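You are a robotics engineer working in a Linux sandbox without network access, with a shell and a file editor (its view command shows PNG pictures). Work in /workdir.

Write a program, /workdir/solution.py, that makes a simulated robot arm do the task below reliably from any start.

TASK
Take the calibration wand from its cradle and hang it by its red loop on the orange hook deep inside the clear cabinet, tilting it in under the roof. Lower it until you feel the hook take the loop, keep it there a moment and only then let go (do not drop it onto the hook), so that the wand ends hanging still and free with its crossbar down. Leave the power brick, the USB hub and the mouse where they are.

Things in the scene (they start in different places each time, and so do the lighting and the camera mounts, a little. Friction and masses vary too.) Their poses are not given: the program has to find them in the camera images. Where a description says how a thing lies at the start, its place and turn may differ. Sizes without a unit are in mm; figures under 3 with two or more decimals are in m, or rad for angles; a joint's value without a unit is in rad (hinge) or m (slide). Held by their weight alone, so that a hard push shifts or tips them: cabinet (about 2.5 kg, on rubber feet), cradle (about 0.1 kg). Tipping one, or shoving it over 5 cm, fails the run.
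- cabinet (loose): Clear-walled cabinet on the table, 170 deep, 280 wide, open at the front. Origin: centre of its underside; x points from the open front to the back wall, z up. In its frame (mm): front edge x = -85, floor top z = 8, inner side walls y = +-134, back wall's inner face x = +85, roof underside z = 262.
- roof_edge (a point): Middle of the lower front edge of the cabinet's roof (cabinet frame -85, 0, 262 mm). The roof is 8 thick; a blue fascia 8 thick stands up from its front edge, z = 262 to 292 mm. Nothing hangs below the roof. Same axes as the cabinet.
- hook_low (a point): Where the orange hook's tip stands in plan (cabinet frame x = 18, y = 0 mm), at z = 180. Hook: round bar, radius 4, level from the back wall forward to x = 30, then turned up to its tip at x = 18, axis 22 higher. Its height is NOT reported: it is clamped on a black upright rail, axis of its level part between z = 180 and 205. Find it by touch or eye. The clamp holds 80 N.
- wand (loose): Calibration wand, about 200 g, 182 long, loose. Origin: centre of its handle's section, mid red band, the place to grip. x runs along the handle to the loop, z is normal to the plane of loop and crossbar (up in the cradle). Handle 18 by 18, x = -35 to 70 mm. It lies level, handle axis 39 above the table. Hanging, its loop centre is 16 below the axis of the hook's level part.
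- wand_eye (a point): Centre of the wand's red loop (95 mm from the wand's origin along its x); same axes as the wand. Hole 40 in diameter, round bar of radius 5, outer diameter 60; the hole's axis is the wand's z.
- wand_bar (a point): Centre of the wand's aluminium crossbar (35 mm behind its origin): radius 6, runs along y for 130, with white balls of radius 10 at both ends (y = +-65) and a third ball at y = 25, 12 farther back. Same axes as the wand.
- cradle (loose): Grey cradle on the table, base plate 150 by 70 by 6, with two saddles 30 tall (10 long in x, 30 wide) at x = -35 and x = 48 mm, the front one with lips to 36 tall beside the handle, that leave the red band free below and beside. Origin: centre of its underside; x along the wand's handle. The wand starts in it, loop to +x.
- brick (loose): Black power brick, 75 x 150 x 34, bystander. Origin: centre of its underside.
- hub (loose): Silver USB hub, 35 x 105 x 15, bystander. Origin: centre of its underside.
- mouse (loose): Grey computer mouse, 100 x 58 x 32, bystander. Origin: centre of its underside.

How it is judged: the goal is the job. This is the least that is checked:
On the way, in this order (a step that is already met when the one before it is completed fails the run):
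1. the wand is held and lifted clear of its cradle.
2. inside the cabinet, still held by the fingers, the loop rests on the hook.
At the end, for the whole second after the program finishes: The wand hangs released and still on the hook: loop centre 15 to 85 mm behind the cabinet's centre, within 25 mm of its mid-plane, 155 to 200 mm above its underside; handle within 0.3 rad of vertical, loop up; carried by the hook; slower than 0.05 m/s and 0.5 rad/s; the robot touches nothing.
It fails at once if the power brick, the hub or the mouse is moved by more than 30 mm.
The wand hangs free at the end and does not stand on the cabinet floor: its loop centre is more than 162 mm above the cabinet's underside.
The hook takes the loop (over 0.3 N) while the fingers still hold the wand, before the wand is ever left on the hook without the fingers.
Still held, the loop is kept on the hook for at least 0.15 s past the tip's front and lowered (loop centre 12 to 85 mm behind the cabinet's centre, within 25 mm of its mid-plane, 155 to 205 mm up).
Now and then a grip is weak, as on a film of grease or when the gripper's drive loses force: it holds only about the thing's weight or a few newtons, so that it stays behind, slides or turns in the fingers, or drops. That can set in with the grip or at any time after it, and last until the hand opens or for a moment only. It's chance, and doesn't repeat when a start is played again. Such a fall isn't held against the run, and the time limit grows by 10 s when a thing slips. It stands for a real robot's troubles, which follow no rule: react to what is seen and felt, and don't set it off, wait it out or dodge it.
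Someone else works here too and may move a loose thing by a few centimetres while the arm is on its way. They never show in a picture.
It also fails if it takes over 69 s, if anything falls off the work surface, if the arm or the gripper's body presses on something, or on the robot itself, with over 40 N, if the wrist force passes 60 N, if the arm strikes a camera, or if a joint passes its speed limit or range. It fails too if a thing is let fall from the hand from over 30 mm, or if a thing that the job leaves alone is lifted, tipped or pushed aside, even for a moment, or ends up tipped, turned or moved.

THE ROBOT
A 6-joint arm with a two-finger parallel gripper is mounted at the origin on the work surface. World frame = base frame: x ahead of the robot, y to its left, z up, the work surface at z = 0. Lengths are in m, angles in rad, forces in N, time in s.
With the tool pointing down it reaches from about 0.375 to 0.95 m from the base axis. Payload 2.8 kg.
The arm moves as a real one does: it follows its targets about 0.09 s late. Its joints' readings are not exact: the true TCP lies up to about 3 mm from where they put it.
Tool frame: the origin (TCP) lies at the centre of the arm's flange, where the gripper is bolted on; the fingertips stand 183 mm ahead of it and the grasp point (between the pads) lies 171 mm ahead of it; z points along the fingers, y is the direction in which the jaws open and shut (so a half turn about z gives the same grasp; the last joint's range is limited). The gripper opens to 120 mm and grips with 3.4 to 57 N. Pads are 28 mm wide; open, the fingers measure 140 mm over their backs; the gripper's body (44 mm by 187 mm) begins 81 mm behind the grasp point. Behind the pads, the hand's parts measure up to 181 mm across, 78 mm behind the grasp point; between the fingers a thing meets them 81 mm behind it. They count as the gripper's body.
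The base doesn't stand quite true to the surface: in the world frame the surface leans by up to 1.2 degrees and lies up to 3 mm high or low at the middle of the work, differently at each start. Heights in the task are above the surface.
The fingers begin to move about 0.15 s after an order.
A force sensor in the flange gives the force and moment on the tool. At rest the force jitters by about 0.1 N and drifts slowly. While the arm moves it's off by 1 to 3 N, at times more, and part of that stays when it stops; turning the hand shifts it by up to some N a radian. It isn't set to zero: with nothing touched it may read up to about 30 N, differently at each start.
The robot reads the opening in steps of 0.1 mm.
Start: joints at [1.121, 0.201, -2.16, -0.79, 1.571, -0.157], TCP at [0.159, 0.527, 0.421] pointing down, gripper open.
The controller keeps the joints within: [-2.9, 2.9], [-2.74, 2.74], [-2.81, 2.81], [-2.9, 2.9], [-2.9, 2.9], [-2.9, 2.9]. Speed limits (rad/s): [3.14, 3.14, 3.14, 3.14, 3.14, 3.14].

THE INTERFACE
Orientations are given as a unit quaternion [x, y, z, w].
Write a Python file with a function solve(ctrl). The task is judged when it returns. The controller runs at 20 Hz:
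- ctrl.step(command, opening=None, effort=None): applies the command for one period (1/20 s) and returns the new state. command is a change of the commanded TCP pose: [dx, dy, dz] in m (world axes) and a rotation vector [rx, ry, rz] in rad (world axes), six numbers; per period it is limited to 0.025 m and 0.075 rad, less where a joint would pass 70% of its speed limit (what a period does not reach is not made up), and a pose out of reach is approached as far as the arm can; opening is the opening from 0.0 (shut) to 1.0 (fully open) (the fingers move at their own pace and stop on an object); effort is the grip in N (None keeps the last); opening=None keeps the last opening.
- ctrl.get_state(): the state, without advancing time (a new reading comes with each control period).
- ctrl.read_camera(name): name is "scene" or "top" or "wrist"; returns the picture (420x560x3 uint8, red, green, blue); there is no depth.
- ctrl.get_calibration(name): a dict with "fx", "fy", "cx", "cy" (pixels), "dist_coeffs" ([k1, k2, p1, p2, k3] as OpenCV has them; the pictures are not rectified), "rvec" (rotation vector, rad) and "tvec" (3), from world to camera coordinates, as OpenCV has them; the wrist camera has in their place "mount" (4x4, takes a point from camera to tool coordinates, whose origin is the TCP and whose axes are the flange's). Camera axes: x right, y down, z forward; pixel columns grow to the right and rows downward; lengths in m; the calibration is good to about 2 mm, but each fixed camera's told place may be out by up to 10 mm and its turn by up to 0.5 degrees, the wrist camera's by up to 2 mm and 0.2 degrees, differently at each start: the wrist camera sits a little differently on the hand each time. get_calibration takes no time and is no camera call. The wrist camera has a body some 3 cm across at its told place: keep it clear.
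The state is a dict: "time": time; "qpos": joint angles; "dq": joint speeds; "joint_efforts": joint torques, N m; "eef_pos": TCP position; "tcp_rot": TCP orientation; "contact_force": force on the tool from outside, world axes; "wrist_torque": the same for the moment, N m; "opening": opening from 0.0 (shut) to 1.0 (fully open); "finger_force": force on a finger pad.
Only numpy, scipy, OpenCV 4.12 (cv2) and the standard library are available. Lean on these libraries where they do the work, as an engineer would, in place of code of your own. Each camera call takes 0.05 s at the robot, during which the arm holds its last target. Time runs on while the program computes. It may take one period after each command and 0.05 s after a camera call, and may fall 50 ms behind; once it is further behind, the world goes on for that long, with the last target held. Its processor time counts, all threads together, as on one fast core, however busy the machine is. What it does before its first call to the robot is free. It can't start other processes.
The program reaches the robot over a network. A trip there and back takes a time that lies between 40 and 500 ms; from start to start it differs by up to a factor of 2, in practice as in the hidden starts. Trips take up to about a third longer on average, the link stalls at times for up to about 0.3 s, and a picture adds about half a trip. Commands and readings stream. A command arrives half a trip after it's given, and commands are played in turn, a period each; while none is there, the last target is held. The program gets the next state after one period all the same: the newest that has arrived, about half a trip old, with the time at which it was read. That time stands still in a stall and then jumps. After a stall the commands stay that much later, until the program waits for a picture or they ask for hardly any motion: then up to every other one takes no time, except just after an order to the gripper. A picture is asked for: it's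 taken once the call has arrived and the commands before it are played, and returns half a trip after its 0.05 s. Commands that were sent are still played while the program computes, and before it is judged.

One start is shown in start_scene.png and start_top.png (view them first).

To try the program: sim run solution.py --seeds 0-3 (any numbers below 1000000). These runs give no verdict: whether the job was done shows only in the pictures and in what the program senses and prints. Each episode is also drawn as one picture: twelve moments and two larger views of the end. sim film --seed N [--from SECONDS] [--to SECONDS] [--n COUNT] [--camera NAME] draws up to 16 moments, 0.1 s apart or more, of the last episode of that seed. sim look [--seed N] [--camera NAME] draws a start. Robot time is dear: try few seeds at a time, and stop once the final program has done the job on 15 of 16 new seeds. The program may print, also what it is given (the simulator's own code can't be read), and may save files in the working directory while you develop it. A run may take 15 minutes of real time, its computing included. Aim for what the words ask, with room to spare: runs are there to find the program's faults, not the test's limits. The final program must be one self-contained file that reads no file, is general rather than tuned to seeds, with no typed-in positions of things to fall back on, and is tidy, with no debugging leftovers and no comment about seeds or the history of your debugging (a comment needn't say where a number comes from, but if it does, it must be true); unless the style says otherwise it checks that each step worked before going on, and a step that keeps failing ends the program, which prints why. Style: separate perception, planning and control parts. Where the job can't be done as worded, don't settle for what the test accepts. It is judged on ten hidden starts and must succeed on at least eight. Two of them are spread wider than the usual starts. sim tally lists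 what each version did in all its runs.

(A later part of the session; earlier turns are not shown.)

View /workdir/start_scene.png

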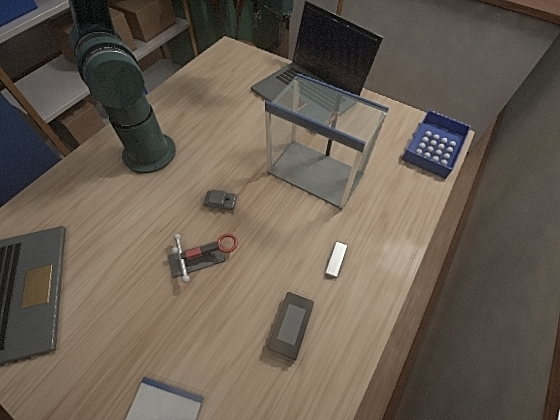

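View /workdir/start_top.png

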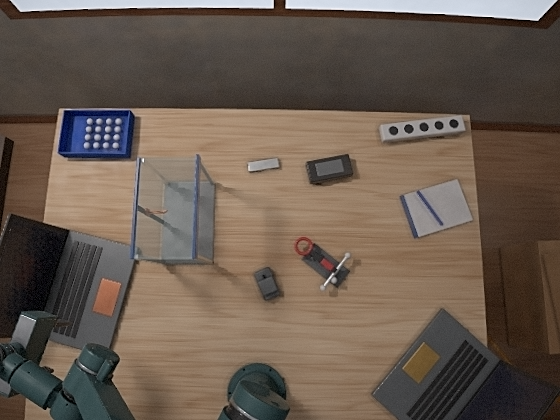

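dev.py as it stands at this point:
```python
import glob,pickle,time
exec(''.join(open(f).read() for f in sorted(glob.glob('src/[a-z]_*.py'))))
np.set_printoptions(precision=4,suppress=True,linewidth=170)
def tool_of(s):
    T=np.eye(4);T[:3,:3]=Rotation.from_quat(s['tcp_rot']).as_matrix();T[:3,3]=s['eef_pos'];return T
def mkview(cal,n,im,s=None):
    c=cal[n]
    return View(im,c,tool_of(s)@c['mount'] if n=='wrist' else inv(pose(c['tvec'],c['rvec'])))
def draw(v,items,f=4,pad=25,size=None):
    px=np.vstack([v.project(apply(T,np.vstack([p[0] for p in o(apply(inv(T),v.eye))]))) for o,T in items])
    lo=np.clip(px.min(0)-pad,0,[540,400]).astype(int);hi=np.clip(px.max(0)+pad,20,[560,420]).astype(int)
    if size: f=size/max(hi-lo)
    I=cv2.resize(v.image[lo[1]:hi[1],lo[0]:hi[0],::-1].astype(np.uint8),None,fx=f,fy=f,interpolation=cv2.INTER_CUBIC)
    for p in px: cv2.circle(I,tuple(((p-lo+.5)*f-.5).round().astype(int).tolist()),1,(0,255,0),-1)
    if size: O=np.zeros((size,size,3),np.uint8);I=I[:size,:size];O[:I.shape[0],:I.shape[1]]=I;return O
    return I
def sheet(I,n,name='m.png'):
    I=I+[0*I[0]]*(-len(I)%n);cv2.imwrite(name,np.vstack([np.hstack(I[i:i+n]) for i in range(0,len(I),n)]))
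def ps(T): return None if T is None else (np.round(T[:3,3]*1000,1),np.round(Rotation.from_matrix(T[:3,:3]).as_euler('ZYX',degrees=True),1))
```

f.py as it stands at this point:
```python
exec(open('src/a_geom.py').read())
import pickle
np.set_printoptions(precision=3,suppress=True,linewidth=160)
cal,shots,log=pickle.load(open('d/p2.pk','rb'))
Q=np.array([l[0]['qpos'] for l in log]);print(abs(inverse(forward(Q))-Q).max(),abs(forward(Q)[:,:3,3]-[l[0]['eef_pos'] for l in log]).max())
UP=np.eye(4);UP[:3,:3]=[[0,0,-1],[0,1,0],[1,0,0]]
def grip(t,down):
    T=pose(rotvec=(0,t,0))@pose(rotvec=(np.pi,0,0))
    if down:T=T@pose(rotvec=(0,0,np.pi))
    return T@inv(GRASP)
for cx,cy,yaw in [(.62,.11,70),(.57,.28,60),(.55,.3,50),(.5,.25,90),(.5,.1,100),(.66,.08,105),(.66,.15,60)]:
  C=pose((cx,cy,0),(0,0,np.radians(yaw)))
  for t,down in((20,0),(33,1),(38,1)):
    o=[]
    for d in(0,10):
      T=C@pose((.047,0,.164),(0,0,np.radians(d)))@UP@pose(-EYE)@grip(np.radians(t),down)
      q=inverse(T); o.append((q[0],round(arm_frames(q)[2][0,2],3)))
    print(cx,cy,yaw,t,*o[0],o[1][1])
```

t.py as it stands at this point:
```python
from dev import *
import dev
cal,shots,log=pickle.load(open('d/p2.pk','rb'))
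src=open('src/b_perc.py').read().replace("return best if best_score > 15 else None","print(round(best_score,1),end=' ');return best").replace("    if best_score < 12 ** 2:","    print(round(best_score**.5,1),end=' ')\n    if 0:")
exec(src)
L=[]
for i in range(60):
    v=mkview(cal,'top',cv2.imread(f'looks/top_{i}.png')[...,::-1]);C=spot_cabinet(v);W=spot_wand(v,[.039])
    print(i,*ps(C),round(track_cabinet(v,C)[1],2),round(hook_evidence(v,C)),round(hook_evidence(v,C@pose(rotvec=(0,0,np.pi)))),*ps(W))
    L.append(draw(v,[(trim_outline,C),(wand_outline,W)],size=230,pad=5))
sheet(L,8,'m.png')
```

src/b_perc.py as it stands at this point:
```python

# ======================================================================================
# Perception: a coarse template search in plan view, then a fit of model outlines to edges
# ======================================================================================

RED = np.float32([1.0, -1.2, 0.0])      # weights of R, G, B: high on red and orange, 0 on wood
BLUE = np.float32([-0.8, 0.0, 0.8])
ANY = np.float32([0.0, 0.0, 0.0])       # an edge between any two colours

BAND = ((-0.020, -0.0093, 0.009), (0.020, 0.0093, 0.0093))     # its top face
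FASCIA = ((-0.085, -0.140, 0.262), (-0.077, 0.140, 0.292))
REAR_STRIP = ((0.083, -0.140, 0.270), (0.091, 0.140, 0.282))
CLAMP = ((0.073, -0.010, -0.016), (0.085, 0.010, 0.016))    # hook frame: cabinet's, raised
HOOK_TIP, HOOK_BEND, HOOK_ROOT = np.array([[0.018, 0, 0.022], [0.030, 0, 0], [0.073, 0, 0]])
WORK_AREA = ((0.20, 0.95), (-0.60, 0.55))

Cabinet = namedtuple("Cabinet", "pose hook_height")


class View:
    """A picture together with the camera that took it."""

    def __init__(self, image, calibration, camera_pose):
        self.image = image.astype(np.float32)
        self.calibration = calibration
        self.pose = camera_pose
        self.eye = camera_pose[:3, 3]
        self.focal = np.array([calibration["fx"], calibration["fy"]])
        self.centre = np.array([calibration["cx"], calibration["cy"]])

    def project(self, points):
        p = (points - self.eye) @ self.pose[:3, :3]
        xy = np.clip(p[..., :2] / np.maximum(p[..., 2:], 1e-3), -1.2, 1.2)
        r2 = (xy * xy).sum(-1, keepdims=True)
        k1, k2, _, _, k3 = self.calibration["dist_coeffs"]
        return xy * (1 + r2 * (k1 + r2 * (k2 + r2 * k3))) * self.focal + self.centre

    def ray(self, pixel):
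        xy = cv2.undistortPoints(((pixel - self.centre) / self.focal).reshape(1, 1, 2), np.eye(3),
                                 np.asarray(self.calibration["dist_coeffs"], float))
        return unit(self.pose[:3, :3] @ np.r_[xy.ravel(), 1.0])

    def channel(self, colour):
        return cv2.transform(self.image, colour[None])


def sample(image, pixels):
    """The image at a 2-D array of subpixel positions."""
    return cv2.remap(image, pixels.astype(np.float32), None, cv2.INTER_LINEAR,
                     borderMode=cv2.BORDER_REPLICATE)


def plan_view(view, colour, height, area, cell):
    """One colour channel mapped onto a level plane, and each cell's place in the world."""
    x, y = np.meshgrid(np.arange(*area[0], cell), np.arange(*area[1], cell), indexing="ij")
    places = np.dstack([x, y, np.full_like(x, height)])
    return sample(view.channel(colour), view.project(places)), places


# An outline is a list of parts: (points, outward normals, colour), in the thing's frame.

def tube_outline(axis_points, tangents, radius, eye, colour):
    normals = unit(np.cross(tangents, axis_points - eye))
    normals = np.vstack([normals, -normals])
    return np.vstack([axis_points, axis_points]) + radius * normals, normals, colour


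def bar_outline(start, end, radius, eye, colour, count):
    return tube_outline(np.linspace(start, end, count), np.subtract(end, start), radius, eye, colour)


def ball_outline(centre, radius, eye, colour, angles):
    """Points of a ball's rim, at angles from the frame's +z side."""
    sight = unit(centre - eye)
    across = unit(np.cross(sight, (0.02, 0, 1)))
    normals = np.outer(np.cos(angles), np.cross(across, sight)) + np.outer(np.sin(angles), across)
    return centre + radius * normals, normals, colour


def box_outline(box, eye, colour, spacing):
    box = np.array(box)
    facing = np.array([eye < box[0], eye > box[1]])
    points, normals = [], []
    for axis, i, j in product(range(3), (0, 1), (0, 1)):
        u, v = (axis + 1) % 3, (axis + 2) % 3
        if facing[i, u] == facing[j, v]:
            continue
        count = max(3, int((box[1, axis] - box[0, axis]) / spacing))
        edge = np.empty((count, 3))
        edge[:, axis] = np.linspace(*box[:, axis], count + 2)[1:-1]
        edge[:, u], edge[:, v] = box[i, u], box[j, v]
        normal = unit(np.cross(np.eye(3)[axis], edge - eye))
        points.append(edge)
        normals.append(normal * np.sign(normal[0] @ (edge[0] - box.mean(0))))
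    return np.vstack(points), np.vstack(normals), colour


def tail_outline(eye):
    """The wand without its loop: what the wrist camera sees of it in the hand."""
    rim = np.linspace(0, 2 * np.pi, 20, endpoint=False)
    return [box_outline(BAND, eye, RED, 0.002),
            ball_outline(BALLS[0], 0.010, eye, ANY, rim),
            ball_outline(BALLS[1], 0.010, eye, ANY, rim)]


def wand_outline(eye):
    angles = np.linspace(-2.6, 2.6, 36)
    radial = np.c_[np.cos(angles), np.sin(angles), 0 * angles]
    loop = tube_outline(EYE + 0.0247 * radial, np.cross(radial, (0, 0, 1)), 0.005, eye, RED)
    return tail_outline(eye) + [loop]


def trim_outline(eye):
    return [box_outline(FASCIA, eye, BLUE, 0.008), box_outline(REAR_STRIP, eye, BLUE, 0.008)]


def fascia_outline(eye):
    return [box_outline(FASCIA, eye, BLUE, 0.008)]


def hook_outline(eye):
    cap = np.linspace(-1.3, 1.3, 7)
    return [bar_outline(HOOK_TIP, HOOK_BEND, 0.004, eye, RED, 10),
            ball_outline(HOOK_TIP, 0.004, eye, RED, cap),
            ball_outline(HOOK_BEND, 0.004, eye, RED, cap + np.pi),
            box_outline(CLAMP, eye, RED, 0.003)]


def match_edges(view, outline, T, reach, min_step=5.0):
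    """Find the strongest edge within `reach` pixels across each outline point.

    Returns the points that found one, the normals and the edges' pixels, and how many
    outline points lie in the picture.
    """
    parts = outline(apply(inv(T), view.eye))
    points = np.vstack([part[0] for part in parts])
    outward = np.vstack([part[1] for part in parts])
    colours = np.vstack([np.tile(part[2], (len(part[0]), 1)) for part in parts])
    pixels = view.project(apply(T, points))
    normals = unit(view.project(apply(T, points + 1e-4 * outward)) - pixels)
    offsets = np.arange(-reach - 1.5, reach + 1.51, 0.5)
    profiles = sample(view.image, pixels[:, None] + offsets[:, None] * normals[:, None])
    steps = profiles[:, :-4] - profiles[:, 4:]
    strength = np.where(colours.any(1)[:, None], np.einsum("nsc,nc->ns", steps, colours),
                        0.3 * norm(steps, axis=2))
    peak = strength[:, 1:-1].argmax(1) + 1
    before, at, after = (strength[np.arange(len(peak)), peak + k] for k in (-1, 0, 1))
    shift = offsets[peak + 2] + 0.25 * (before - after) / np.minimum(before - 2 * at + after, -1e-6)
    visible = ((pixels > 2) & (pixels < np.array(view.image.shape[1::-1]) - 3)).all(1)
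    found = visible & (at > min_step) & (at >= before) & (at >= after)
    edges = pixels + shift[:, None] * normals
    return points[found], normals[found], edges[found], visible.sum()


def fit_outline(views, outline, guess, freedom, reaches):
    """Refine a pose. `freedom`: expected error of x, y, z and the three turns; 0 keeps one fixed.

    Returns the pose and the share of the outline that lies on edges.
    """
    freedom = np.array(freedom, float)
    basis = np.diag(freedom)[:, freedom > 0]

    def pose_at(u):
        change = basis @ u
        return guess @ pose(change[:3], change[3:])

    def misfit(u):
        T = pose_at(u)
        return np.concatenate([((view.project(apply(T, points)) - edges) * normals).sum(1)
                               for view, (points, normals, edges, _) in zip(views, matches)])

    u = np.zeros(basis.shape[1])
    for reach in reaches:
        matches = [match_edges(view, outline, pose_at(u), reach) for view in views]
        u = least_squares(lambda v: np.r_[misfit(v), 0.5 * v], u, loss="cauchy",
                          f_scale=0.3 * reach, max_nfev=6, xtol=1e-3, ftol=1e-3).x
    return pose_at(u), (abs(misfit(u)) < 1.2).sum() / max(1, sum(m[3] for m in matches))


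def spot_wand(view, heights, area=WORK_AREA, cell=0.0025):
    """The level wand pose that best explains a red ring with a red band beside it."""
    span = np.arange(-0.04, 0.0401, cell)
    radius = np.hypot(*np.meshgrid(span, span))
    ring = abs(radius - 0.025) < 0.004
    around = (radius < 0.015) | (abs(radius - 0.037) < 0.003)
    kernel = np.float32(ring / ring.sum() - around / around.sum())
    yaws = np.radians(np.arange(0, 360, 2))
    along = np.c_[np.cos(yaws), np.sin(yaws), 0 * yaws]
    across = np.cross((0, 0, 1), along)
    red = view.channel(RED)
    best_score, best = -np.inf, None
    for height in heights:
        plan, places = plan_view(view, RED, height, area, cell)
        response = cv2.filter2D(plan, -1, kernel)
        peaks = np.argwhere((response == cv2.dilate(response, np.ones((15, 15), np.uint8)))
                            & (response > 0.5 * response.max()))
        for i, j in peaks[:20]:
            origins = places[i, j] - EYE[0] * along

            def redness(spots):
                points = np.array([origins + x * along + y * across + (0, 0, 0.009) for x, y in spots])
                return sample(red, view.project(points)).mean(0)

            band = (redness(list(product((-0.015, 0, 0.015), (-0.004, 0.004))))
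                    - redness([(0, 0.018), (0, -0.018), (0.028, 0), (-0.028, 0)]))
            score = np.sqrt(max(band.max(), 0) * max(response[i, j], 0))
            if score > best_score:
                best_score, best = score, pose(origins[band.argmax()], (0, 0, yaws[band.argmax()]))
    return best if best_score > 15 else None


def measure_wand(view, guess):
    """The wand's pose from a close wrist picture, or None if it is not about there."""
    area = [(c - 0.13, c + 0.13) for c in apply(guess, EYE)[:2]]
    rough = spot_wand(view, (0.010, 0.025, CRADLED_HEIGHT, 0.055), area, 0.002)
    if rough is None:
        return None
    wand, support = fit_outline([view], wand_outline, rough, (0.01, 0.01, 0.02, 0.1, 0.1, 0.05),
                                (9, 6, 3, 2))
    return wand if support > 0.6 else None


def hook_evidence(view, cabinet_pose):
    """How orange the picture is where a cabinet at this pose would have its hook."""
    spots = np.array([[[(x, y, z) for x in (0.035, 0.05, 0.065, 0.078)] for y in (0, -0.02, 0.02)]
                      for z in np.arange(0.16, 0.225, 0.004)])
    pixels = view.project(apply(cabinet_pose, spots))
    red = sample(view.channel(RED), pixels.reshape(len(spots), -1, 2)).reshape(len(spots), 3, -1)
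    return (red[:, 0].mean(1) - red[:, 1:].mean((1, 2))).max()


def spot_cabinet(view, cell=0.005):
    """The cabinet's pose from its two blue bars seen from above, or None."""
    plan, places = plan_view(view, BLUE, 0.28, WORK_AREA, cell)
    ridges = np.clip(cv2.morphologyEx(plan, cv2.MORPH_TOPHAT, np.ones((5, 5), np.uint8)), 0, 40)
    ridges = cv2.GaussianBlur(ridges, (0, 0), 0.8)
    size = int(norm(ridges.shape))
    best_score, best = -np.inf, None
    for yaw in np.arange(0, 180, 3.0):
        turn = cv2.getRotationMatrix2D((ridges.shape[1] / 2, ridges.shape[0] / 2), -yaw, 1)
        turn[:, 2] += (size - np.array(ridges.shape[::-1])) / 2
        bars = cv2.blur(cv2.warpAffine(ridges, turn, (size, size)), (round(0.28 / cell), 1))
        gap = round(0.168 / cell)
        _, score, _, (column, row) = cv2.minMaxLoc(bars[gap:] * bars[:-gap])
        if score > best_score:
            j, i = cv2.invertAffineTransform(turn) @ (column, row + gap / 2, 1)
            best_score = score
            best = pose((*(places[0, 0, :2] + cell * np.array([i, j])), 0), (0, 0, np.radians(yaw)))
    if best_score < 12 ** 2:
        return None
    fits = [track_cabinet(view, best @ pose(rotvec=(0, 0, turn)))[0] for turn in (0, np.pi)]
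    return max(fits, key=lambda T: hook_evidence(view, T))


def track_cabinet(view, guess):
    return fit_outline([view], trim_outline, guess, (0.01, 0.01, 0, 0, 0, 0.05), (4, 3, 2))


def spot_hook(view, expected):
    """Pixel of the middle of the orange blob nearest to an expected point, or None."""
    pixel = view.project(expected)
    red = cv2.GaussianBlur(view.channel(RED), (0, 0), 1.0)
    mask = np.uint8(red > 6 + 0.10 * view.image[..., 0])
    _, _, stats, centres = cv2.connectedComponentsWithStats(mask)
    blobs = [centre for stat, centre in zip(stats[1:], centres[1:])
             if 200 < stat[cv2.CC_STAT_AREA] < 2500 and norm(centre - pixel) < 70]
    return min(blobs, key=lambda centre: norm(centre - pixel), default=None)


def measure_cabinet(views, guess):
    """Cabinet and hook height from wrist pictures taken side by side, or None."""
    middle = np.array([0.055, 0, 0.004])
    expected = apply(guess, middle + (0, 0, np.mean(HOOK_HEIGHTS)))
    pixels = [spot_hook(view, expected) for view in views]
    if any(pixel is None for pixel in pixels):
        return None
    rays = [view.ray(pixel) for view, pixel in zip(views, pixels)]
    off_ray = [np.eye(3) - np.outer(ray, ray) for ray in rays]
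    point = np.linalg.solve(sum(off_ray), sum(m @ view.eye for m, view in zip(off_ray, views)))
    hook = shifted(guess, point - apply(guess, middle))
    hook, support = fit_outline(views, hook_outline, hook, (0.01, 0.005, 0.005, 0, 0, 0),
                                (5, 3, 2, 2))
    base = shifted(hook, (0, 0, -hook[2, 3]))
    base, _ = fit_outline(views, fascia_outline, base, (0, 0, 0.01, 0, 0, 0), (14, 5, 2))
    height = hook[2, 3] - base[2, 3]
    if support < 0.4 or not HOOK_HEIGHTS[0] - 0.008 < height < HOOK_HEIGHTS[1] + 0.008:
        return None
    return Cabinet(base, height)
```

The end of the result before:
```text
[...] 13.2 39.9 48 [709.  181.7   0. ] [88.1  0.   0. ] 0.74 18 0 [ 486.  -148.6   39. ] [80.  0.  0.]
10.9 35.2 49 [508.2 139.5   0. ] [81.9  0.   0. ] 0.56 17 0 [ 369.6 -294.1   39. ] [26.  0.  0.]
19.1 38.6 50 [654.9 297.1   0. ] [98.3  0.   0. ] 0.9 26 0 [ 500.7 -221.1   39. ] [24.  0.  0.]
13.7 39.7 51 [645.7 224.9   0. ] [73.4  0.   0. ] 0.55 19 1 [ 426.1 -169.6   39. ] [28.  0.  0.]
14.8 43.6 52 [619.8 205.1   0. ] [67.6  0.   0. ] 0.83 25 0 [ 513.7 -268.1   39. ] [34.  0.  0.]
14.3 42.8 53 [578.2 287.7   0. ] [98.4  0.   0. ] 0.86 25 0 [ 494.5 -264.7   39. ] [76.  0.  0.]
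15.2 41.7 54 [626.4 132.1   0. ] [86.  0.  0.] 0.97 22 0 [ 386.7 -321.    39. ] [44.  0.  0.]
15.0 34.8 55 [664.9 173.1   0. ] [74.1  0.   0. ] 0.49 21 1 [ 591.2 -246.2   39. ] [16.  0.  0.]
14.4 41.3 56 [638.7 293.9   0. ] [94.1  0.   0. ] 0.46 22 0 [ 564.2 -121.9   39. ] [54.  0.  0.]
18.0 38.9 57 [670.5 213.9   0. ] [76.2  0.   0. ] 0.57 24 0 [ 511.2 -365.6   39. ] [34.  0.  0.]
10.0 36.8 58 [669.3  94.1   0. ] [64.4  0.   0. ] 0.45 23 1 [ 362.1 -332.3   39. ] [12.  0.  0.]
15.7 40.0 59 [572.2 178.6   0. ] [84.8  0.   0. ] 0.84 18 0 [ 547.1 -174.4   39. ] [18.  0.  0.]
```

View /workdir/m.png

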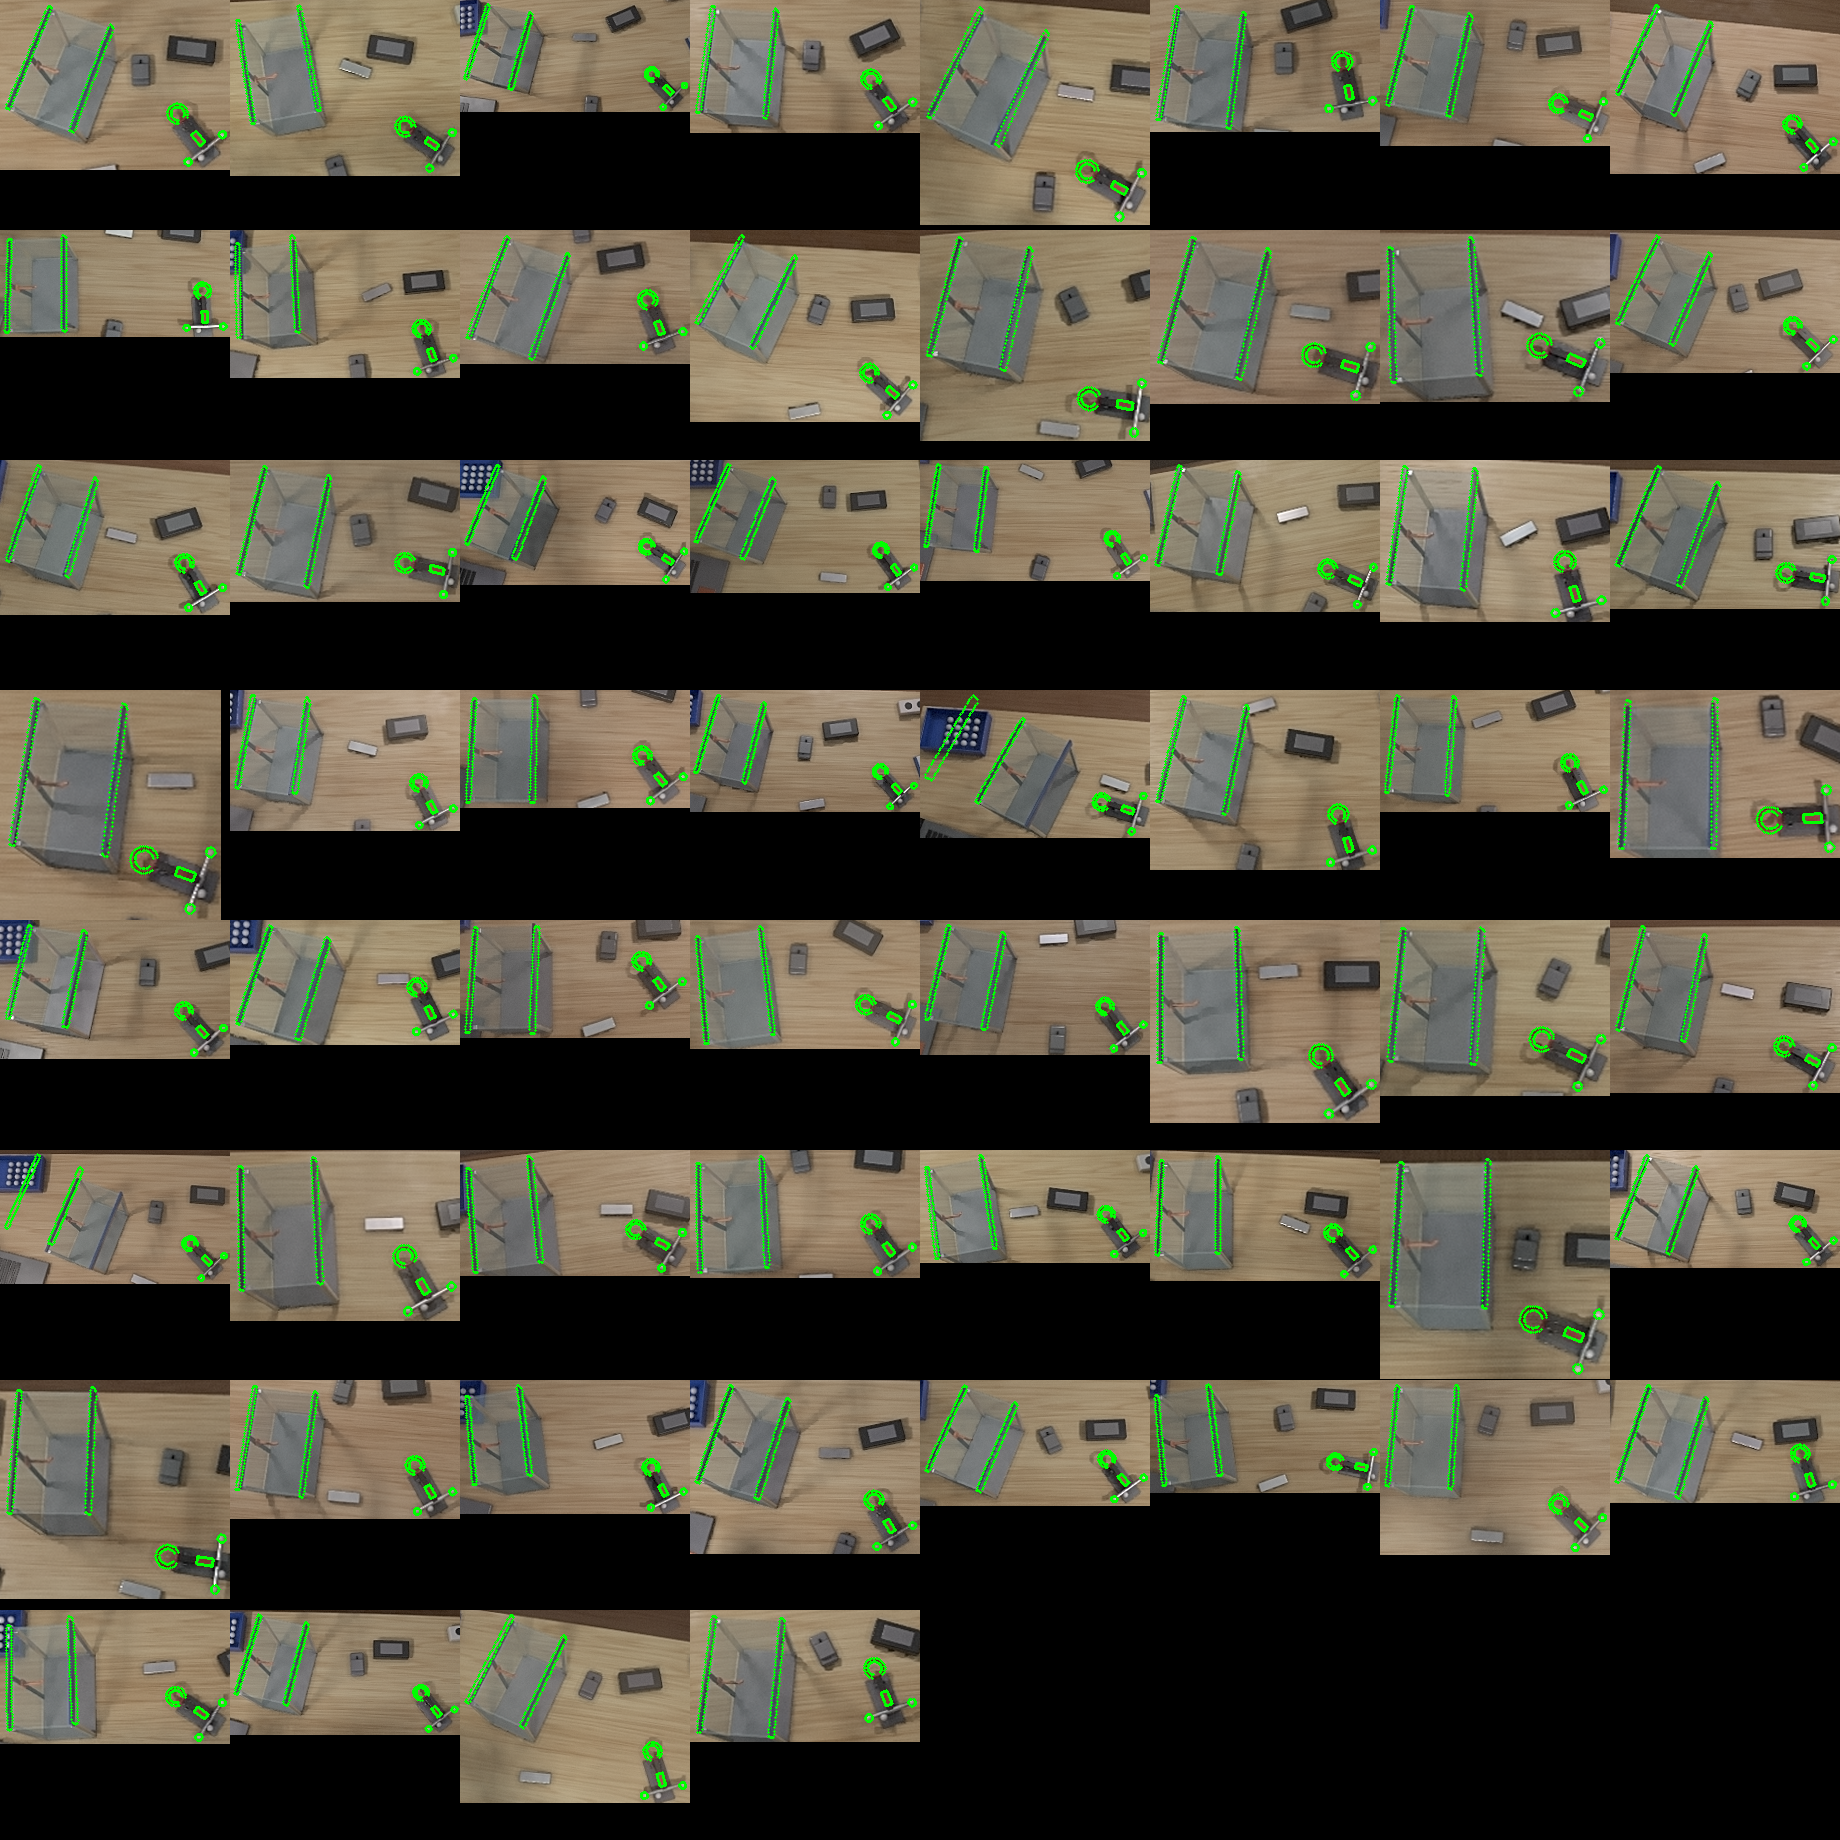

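```bash
cd /workdir; python3 - <<'E'
s=open('src/b_perc.py').read()
a=s.index("def spot_cabinet");b=s.index("def spot_hook")
s=s[:a]+'''def spot_cabinet(view, cell=0.005):
    """The cabinet's pose from its two blue bars and its hook in a fixed camera, or None."""
    plan, places = plan_view(view, BLUE, 0.28, WORK_AREA, cell)
    ridges = np.clip(cv2.morphologyEx(plan, cv2.MORPH_TOPHAT, np.ones((7, 7), np.uint8)), 0, 30)
    ridges = cv2.GaussianBlur(ridges, (0, 0), 0.8)
    shape = np.array(ridges.shape[::-1])
    size, gap = int(norm(shape)), round(0.168 / cell)
    peaks = []
    for yaw in np.arange(0, 180, 3.0):
        turn = cv2.getRotationMatrix2D(tuple(shape / 2), -yaw, 1)
        turn[:, 2] += (size - shape) / 2
        bars = cv2.blur(cv2.warpAffine(ridges, turn, (size, size)), (round(0.28 / cell), 1))
        pairs = bars[gap:] * bars[:-gap]
        for _ in range(2):
            _, score, _, (column, row) = cv2.minMaxLoc(pairs)
            j, i = cv2.invertAffineTransform(turn) @ (column, row + gap / 2, 1)
            peaks.append((score, np.radians(yaw), places[0, 0, :2] + cell * np.array([i, j])))
            cv2.circle(pairs, (column, row), 12, 0, -1)
    peaks.sort(key=lambda peak: -peak[0])
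    best_score, best = 4.0, None
    for _ in range(3):
        _, yaw, centre = peaks[0]
        for turn in (0, np.pi):
            T, support = fit_outline([view], trim_outline, pose((*centre, 0), (0, 0, yaw + turn)),
                                     (0.01, 0.01, 0, 0, 0, 0.05), (4, 3, 2))
            score = support * hook_evidence(view, T)
            if score > best_score:
                best_score, best = score, T
        peaks = [peak for peak in peaks if norm(peak[2] - centre) > 0.05]
        if not peaks or best_score > 12:
            break
    return best


'''+s[b:]
s+='''
def measure_grip(view, expected):
    """The wand's pose in the tool frame from a wrist view given in that frame, or None.

    Between flat pads the wand can only slide and turn about the jaws' axis, its own y.
    """
    freedom = (0.01, 0.002, 0.004, 0, 0.05, 0)
    wand, support = fit_outline([view], tail_outline, expected, freedom, (5, 3, 2))
    if support > 0.7:
        return wand
    blurred = cv2.GaussianBlur(view.image, (0, 0), 2.0)
    slope = np.hypot(cv2.Sobel(blurred, -1, 1, 0), cv2.Sobel(blurred, -1, 0, 1)).sum(2)
    red = cv2.GaussianBlur(view.channel(RED), (0, 0), 2.0)
    parts = tail_outline(apply(inv(expected), view.eye))
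    rims = np.vstack([parts[1][0], parts[2][0]])[::2]
    inside = np.array(list(product((-0.018, -0.009, 0, 0.009, 0.018), (0,), (0.009,))))
    beyond = np.array([(-0.024, 0, 0.009), (0.024, 0, 0.009)])
    slides = np.array(list(product(np.arange(-0.06, 0.0201, 0.0015), (0,), (-0.012, -0.006, 0, 0.006))))
    candidates = []
    for turn in np.radians(np.arange(-90, 91, 5)):
        turned = expected @ pose(rotvec=(0, turn, 0))

        def at(image, points):
            return sample(image, view.project(apply(turned, slides[:, None] + points)))

        score = (np.minimum(at(slope, rims), 100).mean(1)
                 + 0.5 * (at(red, inside).mean(1) - at(red, beyond).mean(1)))
        candidates.append((score.max(), turned @ pose(slides[score.argmax()])))
    candidates.sort(key=lambda candidate: -candidate[0])
    fits = [fit_outline([view], tail_outline, T, freedom, (6, 3, 2)) for _, T in candidates[:4]]
    wand, support = max(fits, key=lambda fit: fit[1])
    return wand if support > 0.55 else None

'''
open('src/b_perc.py','w').write(s)
E
cat > src/c_plan.py <<'E'

# ======================================================================================
# Planning: the robot as spheres, the cabinet as boxes, and searches for the most room
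# ======================================================================================

CABINET_BOXES = np.array([
    [(-0.087, -0.140, 0.262), (0.091, 0.140, 0.270)],       # roof
    [(-0.087, -0.140, 0.262), (-0.077, 0.140, 0.292)],      # fascia
    [(0.085, -0.140, 0.000), (0.091, 0.140, 0.285)],        # back wall
    [(-0.087, 0.128, 0.000), (0.091, 0.142, 0.270)],        # side walls with their posts
    [(-0.087, -0.142, 0.000), (0.091, -0.128, 0.270)],
])
CLUTTER_HEIGHT = 0.036          # the cradle and the bystanders stay below this
WORK_OPENING = 0.050
UPRIGHT = pose(rotvec=(0, -np.pi / 2, 0))       # wand in the cabinet frame, loop up
HANG_DEPTH = 0.046              # where along the hook the loop is set down

Threading = namedtuple("Threading", "staging entry thread seated retreat room")


def spheres(points, radius):
    points = np.reshape(points, (-1, 3))
    return np.c_[points, np.full(len(points), radius)]


def hand_pose(tilt):
    """Tool in the wand frame: leaning over the loop, the wrist camera on the crossbar's side.

    With the wand upright the hand then slopes down by `tilt`, which keeps the wrist off
    the table, and the camera lies underneath, away from the roof.
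    """
    return pose(rotvec=(0, np.pi + tilt, 0)) @ inv(GRASP)


class Planner:
    def __init__(self, wrist_mount, camera_places):
        self.mount = wrist_mount
        self.camera_places = np.array(camera_places)
        self.cabinet = None
        self.body = np.vstack([
            spheres(list(product((-0.011, 0.011), np.linspace(-0.082, 0.082, 7),
                                 (0.011, 0.045, 0.081))), 0.015),
            spheres([(0, 0, z) for z in (-0.01, -0.035, -0.06, -0.085)], 0.036),
            spheres(wrist_mount[:3, 3], 0.024)])
        self.wand = np.vstack([
            spheres(np.vstack([BALLS, BALLS * (1, -1, 1)]), 0.010),
            spheres([(x, 0, 0) for x in (-0.03, 0, 0.03, 0.06)], 0.012),
            spheres([EYE + 0.025 * np.array([np.cos(a), np.sin(a), 0])
                     for a in np.arange(8) * np.pi / 4], 0.005)])

    def room(self, q, held=None, opening=WORK_OPENING, reaching_down=False):
        """Least clearance for each joint row; negative in collision or out of range.

        `reaching_down` lets the fingers and the wand go below the clutter's height.
        """
        valid = (abs(q) < JOINT_LIMITS - 0.04).all(1) & (q[:, 4] > 0.3)
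        elbow, forearm_end, wrist1, wrist2, tool = arm_frames(np.where(valid[:, None], q, 0))
        tips = spheres(list(product((-0.007, 0.007), (-opening / 2 - 0.004, opening / 2 + 0.004),
                                    (0.11, 0.135, 0.155, 0.176))), 0.010)
        if held is not None:
            tips = np.vstack([tips, np.c_[apply(held, self.wand[:, :3]), self.wand[:, 3]]])
        hand = np.vstack([self.body, tips])
        arm = [np.linspace(elbow, forearm_end, 5, axis=1), wrist1[:, None],
               np.linspace(wrist1, wrist2, 5, axis=1)[:, 1:]]
        centres = np.concatenate(
            arm + [hand[:, :3] @ tool[:, :3, :3].transpose(0, 2, 1) + tool[:, None, :3, 3]], axis=1)
        radii = np.r_[0.07, 0.05, 0.05, 0.05, 0.05, 0.043, [0.037] * 4, hand[:, 3]]
        above = centres[..., 2] - radii - CLUTTER_HEIGHT
        if reaching_down:
            above = above[:, :-len(tips)]
        local = apply(inv(self.cabinet.pose), centres)[:, :, None]
        outside = np.maximum(np.maximum(CABINET_BOXES[:, 0] - local, local - CABINET_BOXES[:, 1]), 0)
        beside = np.sqrt(np.einsum("nsbi,nsbi->nsb", outside, outside).min(2)) - radii
        post = np.hypot(centres[:, 5:, 0], centres[:, 5:, 1]) - radii[5:] - 0.12
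        cameras = norm(centres[:, :14, None] - self.camera_places, axis=3).min(2) - 0.15
        return np.where(valid, np.hstack([above, beside, post, cameras]).min(1), -1.0)

    def best(self, options, enough, **load):
        """Of (cost, tool poses) options, the cheapest with enough room, or else the roomiest."""
        tools = np.array([option[1] for option in options])
        room = self.room(inverse(tools), **load).reshape(len(options), -1).min(1)
        costs = np.array([option[0] for option in options])
        pick = np.argmax(np.minimum(room, enough) - 0.001 * costs)
        if room[pick] < 0.003:
            raise Failure("no pose with room for the arm")
        return tools[pick]

    def survey_poses(self, held):
        """Two poses side by side from which the wrist camera sees the hook."""
        options = []
        for height, turn, slope in product((0.225, 0.245), (0, 0.15, 0.3), (0.32, 0.40)):
            aim = pose(rotvec=(0, 0, turn)) @ UPRIGHT @ hand_pose(slope)
            aim[:3, 3] -= apply(aim, self.mount[:3, 3])
            poses = [self.cabinet.pose @ shifted(aim, (-0.305, y, height)) for y in (0.065, -0.085)]
            options.append((10 * turn + 20 * slope + 50 * height, poses))
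        return self.best(options, 0.02, held=held, opening=MAX_OPENING if held is None else 0.02)

    def wand_view_pose(self, wand):
        """A pose from which the wrist camera sees the whole wand."""
        level = pose(wand[:3, 3], (0, 0, yaw_of(wand)))
        options = []
        for height, tilt, turn in product((0.27, 0.32, 0.40), (0.3, 0.1), (0, 0.35, -0.35)):
            aim = pose(rotvec=(0, 0, turn)) @ hand_pose(tilt)
            camera = aim @ self.mount
            place = np.array([0.02, 0, 0]) - height * camera[:3, 2]
            options.append((30 * height - 5 * tilt + 5 * abs(turn),
                            [level @ shifted(aim, place - camera[:3, 3])]))
        return self.best(options, 0.03, opening=MAX_OPENING)[0]

    def threading_poses(self, held, turn, lean):
        """Tool poses from in front of the cabinet to the loop's seat, and back out empty.

        The wand goes in under the roof leaning forward and rights itself on the way.
        """
        hook = self.cabinet.pose @ pose((0, 0, self.cabinet.hook_height))
        heading = pose(rotvec=(0, 0, turn))

        def at(x, z, forward_lean, y=0.0):
            return (hook @ pose((x, y, z)) @ heading @ pose(rotvec=(0, forward_lean, 0))
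                    @ UPRIGHT @ pose(-EYE) @ inv(held))

        entry_height = 0.208 - self.cabinet.hook_height
        seated = at(HANG_DEPTH, -HANG_DROP, 0)
        back = (hook @ heading)[:3, 0]
        return np.array([
            at(-0.135, entry_height + 0.01, 0.3, -0.06 * turn), at(-0.075, entry_height, 0.25, -0.03 * turn),
            at(-0.012, 0.015, lean), at(0.014, 0.015, lean), at(0.034, 0.007, lean),
            at(HANG_DEPTH, -0.004, 0), seated,
            shifted(seated, -0.04 * back + (0, 0, 0.004)),
            shifted(seated, -0.13 * hook[:3, 0] + (0, 0, 0.03))])

    def threading(self, held):
        """The way onto the hook that leaves most room, for the wand as it sits in the hand."""
        best_score, best = -np.inf, None
        options = list(product(np.radians((0, 4, 8, 12, 16, -5)), (0.12, 0)))
        poses = np.array([self.threading_poses(held, *option) for option in options])
        q = inverse(poses).reshape(len(options), -1, 6)
        rooms = np.minimum(
            self.room(q[:, :7].reshape(-1, 6), opening=HANDLE_WIDTH).reshape(len(options), -1).min(1),
            self.room(q[:, 6:].reshape(-1, 6)).reshape(len(options), -1).min(1))
        for (turn, lean), way, room in zip(options, poses, rooms):
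            score = min(room, 0.02) - 0.02 * abs(turn) + 0.01 * lean
            if score > best_score:
                best_score, best = score, Threading(way[0], way[1:3], way[3:6], way[6], way[7:], room)
        return best

    def grasp(self, wand, table_height):
        """Tool poses before and at a grasp from which the wand can also be hung."""
        best_score, best = -np.inf, None
        for tilt in np.radians((24, 28, 32, 35, 38, 41, 44)):
            tool = wand @ hand_pose(tilt)
            lowest = apply(tool, list(product((-0.014, 0.014), (-0.03, 0.03), (0.183,))))[:, 2].min()
            tool = shifted(tool, (0, 0, max(0, table_height + 0.003 - lowest)))
            poses = np.array([shifted(tool, (0, 0, 0.045)), tool])
            room = min(self.room(inverse(poses), reaching_down=True).min(),
                       self.threading(inv(tool) @ wand).room)
            score = min(room, 0.02) - 0.01 * abs(tilt - 0.58)
            if score > best_score:
                best_score, best = score, poses
        if best_score < 0:
            raise Failure("no grasp from which the wand can be hung")
        return best

    @staticmethod
    def line(poses):
        """Joint rows along straight lines of the grasp point through the poses."""
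        tools = [poses[0]]
        for start, end in zip(poses, poses[1:]):
            change = inv(start @ GRASP) @ end @ GRASP
            offset, turn = change[:3, 3], rotvec_of(change)
            count = int(max(norm(offset) / 0.015, norm(turn) / 0.06)) + 1
            tools += [start @ GRASP @ pose(u * offset, u * turn) @ inv(GRASP)
                      for u in np.arange(1, count + 1) / count]
        return inverse(tools)

    def route(self, start, goal, **load):
        """Joint rows for a free move: direct if there is room, or else by way of a detour."""
        ends = self.room(inverse([start, goal]), **load)
        away = -self.cabinet.pose[:3, 0]
        detours = [back * away + (0, 0, up)
                   for back, up in ((0, 0), (0, 0.06), (0.06, 0.03), (0.07, 0.1), (0, 0.16), (0.12, 0.2),
                                    (0, 0.3))]
        best_slack, best = -np.inf, None
        for first, last in sorted(product(detours, detours), key=lambda d: norm(d[0]) + norm(d[1])):
            leave, arrive = self.line([start, shifted(start, first)]), self.line([shifted(goal, last), goal])
            if not np.isfinite(np.r_[leave, arrive]).all():
                continue
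            count = int(abs(arrive[0] - leave[-1]).max() / 0.07) + 2
            path = np.vstack([leave, np.linspace(leave[-1], arrive[0], count), arrive])
            points = (forward(path) @ GRASP)[:, :3, 3]
            travel = np.r_[0, np.cumsum(norm(np.diff(points, axis=0), axis=1))]
            wanted = np.minimum(0.04, np.minimum(ends[0] + 0.1 * travel,
                                                 ends[1] + 0.1 * (travel[-1] - travel)) - 0.004)
            slack = (self.room(path, **load) - wanted).min()
            if slack > best_slack:
                best_slack, best = slack, path
            if slack >= 0:
                break
        if best_slack < -0.02:
            raise Failure("no free way for the arm")
        return best

E
cat > f.py <<'E'
from dev import *
cal,shots,log=pickle.load(open('d/p2.pk','rb'))
P=Planner(cal['wrist']['mount'],[inv(pose(cal[n]['tvec'],cal[n]['rvec']))[:3,3] for n in('top','scene')])
rng=np.random.default_rng(0)
S=forward([1.121,0.201,-2.16,-0.79,1.571,-0.157])[0]
for i in range(60):
    cx,cy,cyaw,h=rng.uniform([.49,.07,55,.18],[.70,.32,105,.205])
    while 1:
        wx,wy,wyaw=rng.uniform([.37,-.38,-10],[.62,-.1,100])
        C=pose((cx,cy,0),(0,0,np.radians(cyaw)));W=pose((wx,wy,.039),(0,0,np.radians(wyaw)))
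        if apply(inv(C)@W,EYE)[0]<-.15:break
    P.cabinet=Cabinet(C,h);print(f'{cx:.2f} {cy:.2f} {cyaw:.0f} {h:.3f}|{wx:.2f} {wy:.2f} {wyaw:.0f}|',end=' ')
    t=time.time()
    try:
        sv=P.survey_poses(None);r=[P.room(P.route(S,sv[0],opening=.12),opening=.12).min()]
        v=P.wand_view_pose(W);r.append(P.room(P.route(sv[1],v,opening=.12),opening=.12).min())
        t1=time.time();g=P.grasp(W,0);t1=time.time()-t1;held=inv(g[1])@W;th=P.threading(held)
        r.append(P.room(P.route(v,g[0],reaching_down=True),reaching_down=True).min())
        r.append(P.room(P.route(shifted(g[1],(0,0,.04)),th.staging,held=held,opening=.02),held=held,opening=.02).min())
        r.append(P.room(P.line([th.staging,*th.entry]),held=held,opening=.02).min())
        P.survey_poses(held)
        print('tilt %.0f turn %.0f room %.3f'%(np.degrees(np.arccos(-g[1][2,2])),np.degrees(np.arcsin((inv(C)@th.seated)[0,1]))*np.sign((inv(C)@th.seated)[1,1])*-1,th.room),np.array(r).round(3),'t %.2f %.2f'%(t1,time.time()-t))
    except Failure as e: print(e,len(r))
E
OMP_NUM_THREADS=1 python3 f.py
```

```text
0.62 0.14 57 0.180|0.57 -0.12 57| tilt 28 turn 8 room 0.001 [0.032 0.032 0.008 0.006 0.008] t 0.05 0.10
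0.64 0.21 102 0.200|0.37 -0.14 -6| tilt 24 turn -5 room 0.002 [0.032 0.032 0.111 0.026 0.017] t 0.04 0.12
0.64 0.11 98 0.194|0.44 -0.26 -7| no grasp from which the wand can be hung 2
0.52 0.24 87 0.195|0.47 -0.10 98| tilt 32 turn -0 room 0.021 [0.032 0.031 0.084 0.025 0.021] t 0.04 0.12
0.63 0.23 89 0.190|0.40 -0.18 48| tilt 35 turn -0 room 0.020 [0.032 0.032 0.1   0.025 0.017] t 0.04 0.10
0.56 0.19 99 0.203|0.46 -0.22 25| tilt 24 turn -5 room 0.002 [0.032 0.032 0.111 0.026 0.014] t 0.05 0.14
0.61 0.15 75 0.202|0.43 -0.21 -1| tilt 32 turn 0 room 0.021 [0.032 0.032 0.103 0.025 0.015] t 0.05 0.11
0.66 0.27 67 0.202|0.38 -0.29 7| tilt 32 turn 4 room 0.019 [0.032 0.032 0.103 0.025 0.015] t 0.04 0.10
0.58 0.27 67 0.181|0.47 -0.32 -0| tilt 38 turn -0 room 0.016 [0.032 0.032 0.097 0.025 0.008] t 0.04 0.10
0.61 0.14 89 0.185|0.61 -0.28 2| tilt 28 turn 0 room 0.012 [0.032 0.032 0.107 0.025 0.013] t 0.05 0.10
0.62 0.30 77 0.204|0.49 -0.26 58| tilt 32 turn 0 room 0.021 [0.032 0.032 0.103 0.025 0.013] t 0.04 0.10
0.70 0.31 78 0.199|0.49 -0.23 76| tilt 32 turn 0 room 0.021 [0.032 0.032 0.103 0.025 0.018] t 0.04 0.10
0.58 0.25 91 0.203|0.40 -0.18 92| tilt 32 turn 0 room 0.021 [0.032 0.032 0.049 0.025 0.014] t 0.05 0.11
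0.69 0.07 98 0.205|0.61 -0.34 97| no grasp from which the wand can be hung 2
0.68 0.28 79 0.186|0.57 -0.12 19| tilt 32 turn 0 room 0.020 [0.032 0.032 0.103 0.025 0.014] t 0.04 0.10
0.60 0.18 102 0.181|0.55 -0.21 -7| no grasp from which the wand can be hung 2
0.64 0.07 93 0.193|0.60 -0.36 83| no grasp from which the wand can be hung 2
0.50 0.16 77 0.204|0.51 -0.31 17| tilt 32 turn 0 room 0.021 [0.032 0.032 0.103 0.025 0.013] t 0.04 0.11
0.68 0.13 61 0.187|0.52 -0.22 79| tilt 35 turn -0 room 0.021 [0.032 0.032 0.1   0.025 0.014] t 0.04 0.10
0.61 0.14 76 0.200|0.53 -0.11 31| tilt 32 turn -0 room 0.021 [0.032 0.032 0.047 0.025 0.017] t 0.05 0.10
0.61 0.22 97 0.184|0.47 -0.13 -5| no grasp from which the wand can be hung 2
0.66 0.17 96 0.180|0.46 -0.36 62| tilt 28 turn -0 room 0.002 [0.032 0.032 0.107 0.025 0.008] t 0.04 0.11
0.55 0.25 102 0.183|0.59 -0.36 32| tilt 28 turn -5 room 0.006 [0.032 0.032 0.107 0.025 0.011] t 0.04 0.14
0.58 0.19 104 0.199|0.45 -0.30 85| no grasp from which the wand can be hung 2
0.68 0.20 72 0.205|0.45 -0.33 87| tilt 32 turn 0 room 0.021 [0.032 0.032 0.103 0.025 0.012] t 0.04 0.10
0.66 0.24 103 0.203|0.56 -0.14 17| tilt 24 turn -5 room 0.006 [0.032 0.032 0.111 0.026 0.014] t 0.04 0.12
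0.52 0.24 91 0.184|0.47 -0.13 52| tilt 32 turn -0 room 0.019 [0.032 0.031 0.102 0.025 0.012] t 0.05 0.13
0.61 0.12 81 0.193|0.39 -0.11 53| tilt 28 turn -0 room 0.021 [0.032 0.032 0.028 0.025 0.021] t 0.04 0.12
0.49 0.26 104 0.195|0.45 -0.33 64| tilt 24 turn -0 room 0.009 [0.032 0.032 0.111 0.026 0.021] t 0.05 0.15
0.53 0.21 85 0.204|0.39 -0.24 72| tilt 32 turn 0 room 0.021 [0.032 0.032 0.089 0.025 0.013] t 0.05 0.12
0.53 0.17 58 0.198|0.39 -0.27 86| tilt 35 turn -0 room 0.019 [0.02  0.02  0.076 0.025 0.019] t 0.04 0.13
0.59 0.30 93 0.203|0.40 -0.36 -2| tilt 32 turn 0 room 0.021 [0.032 0.032 0.103 0.025 0.014] t 0.05 0.10
0.67 0.23 80 0.184|0.54 -0.29 68| tilt 32 turn 0 room 0.019 [0.032 0.032 0.103 0.025 0.012] t 0.05 0.11
0.59 0.20 94 0.182|0.51 -0.32 79| tilt 28 turn -0 room 0.010 [0.032 0.032 0.107 0.025 0.01 ] t 0.04 0.13
0.59 0.32 64 0.204|0.57 -0.25 79| tilt 35 turn 4 room 0.014 [0.032 0.032 0.1   0.025 0.013] t 0.05 0.12
0.62 0.23 101 0.182|0.58 -0.27 26| tilt 28 turn -5 room 0.006 [0.032 0.032 0.107 0.025 0.01 ] t 0.05 0.13
0.70 0.27 79 0.191|0.59 -0.36 68| tilt 35 turn 0 room 0.021 [0.032 0.032 0.1   0.025 0.018] t 0.05 0.10
0.66 0.27 71 0.200|0.43 -0.28 36| tilt 32 turn -0 room 0.018 [0.032 0.032 0.103 0.025 0.017] t 0.05 0.11
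0.60 0.10 75 0.180|0.56 -0.14 5| tilt 32 turn 0 room 0.014 [0.032 0.029 0.029 0.025 0.008] t 0.05 0.10
0.64 0.28 104 0.201|0.48 -0.11 97| tilt 24 turn 0 room 0.011 [0.032 0.031 0.108 0.026 0.016] t 0.05 0.12
0.60 0.26 101 0.192|0.59 -0.18 22| tilt 28 turn -5 room 0.013 [0.032 0.032 0.107 0.025 0.02 ] t 0.05 0.12
0.65 0.21 60 0.190|0.39 -0.25 37| tilt 35 turn 4 room 0.017 [0.032 0.032 0.1   0.025 0.017] t 0.05 0.12
0.58 0.22 61 0.203|0.54 -0.15 89| tilt 32 turn 4 room 0.017 [0.019 0.023 0.096 0.025 0.014] t 0.05 0.11
0.61 0.08 91 0.194|0.58 -0.23 79| no grasp from which the wand can be hung 2
0.70 0.16 64 0.190|0.56 -0.26 55| tilt 35 turn -0 room 0.021 [0.032 0.032 0.1   0.025 0.017] t 0.05 0.11
0.52 0.25 69 0.185|0.59 -0.22 43| tilt 35 turn 4 room 0.019 [0.021 0.024 0.1   0.025 0.012] t 0.05 0.12
0.68 0.09 90 0.188|0.41 -0.19 30| tilt 24 turn -0 room 0.004 [0.032 0.031 0.082 0.026 0.016] t 0.05 0.12
0.56 0.31 65 0.193|0.38 -0.33 87| tilt 38 turn -0 room 0.015 [0.032 0.032 0.087 0.025 0.02 ] t 0.05 0.20
0.66 0.21 66 0.194|0.37 -0.18 69| tilt 35 turn -0 room 0.021 [0.032 0.032 0.069 0.025 0.021] t 0.04 0.11
0.63 0.22 59 0.186|0.51 -0.27 99| tilt 38 turn 4 room 0.019 [0.032 0.032 0.097 0.025 0.013] t 0.05 0.10
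0.68 0.11 84 0.197|0.40 -0.29 69| tilt 28 turn -5 room 0.019 [0.032 0.032 0.107 0.025 0.02 ] t 0.05 0.11
0.68 0.16 67 0.201|0.52 -0.25 18| tilt 32 turn -0 room 0.021 [0.032 0.032 0.103 0.025 0.016] t 0.05 0.11
0.51 0.07 84 0.185|0.61 -0.35 40| no grasp from which the wand can be hung 2
0.57 0.13 92 0.196|0.55 -0.36 29| tilt 24 turn -5 room 0.004 [0.032 0.032 0.111 0.026 0.021] t 0.05 0.14
0.60 0.18 57 0.185|0.61 -0.33 84| tilt 38 turn 0 room 0.019 [0.022 0.032 0.097 0.025 0.012] t 0.05 0.20
0.66 0.17 78 0.201|0.54 -0.15 73| tilt 32 turn 0 room 0.021 [0.032 0.031 0.074 0.025 0.016] t 0.05 0.11
0.64 0.30 96 0.184|0.56 -0.36 37| tilt 32 turn -0 room 0.019 [0.032 0.032 0.103 0.025 0.012] t 0.05 0.11
0.57 0.12 102 0.182|0.37 -0.29 99| no grasp from which the wand can be hung 2
0.55 0.28 64 0.195|0.61 -0.18 98| tilt 35 turn 4 room 0.014 [0.011 0.02  0.1   0.025 0.021] t 0.05 0.10
0.61 0.32 97 0.199|0.59 -0.20 29| tilt 32 turn -0 room 0.021 [0.032 0.032 0.103 0.025 0.018] t 0.05 0.11
```

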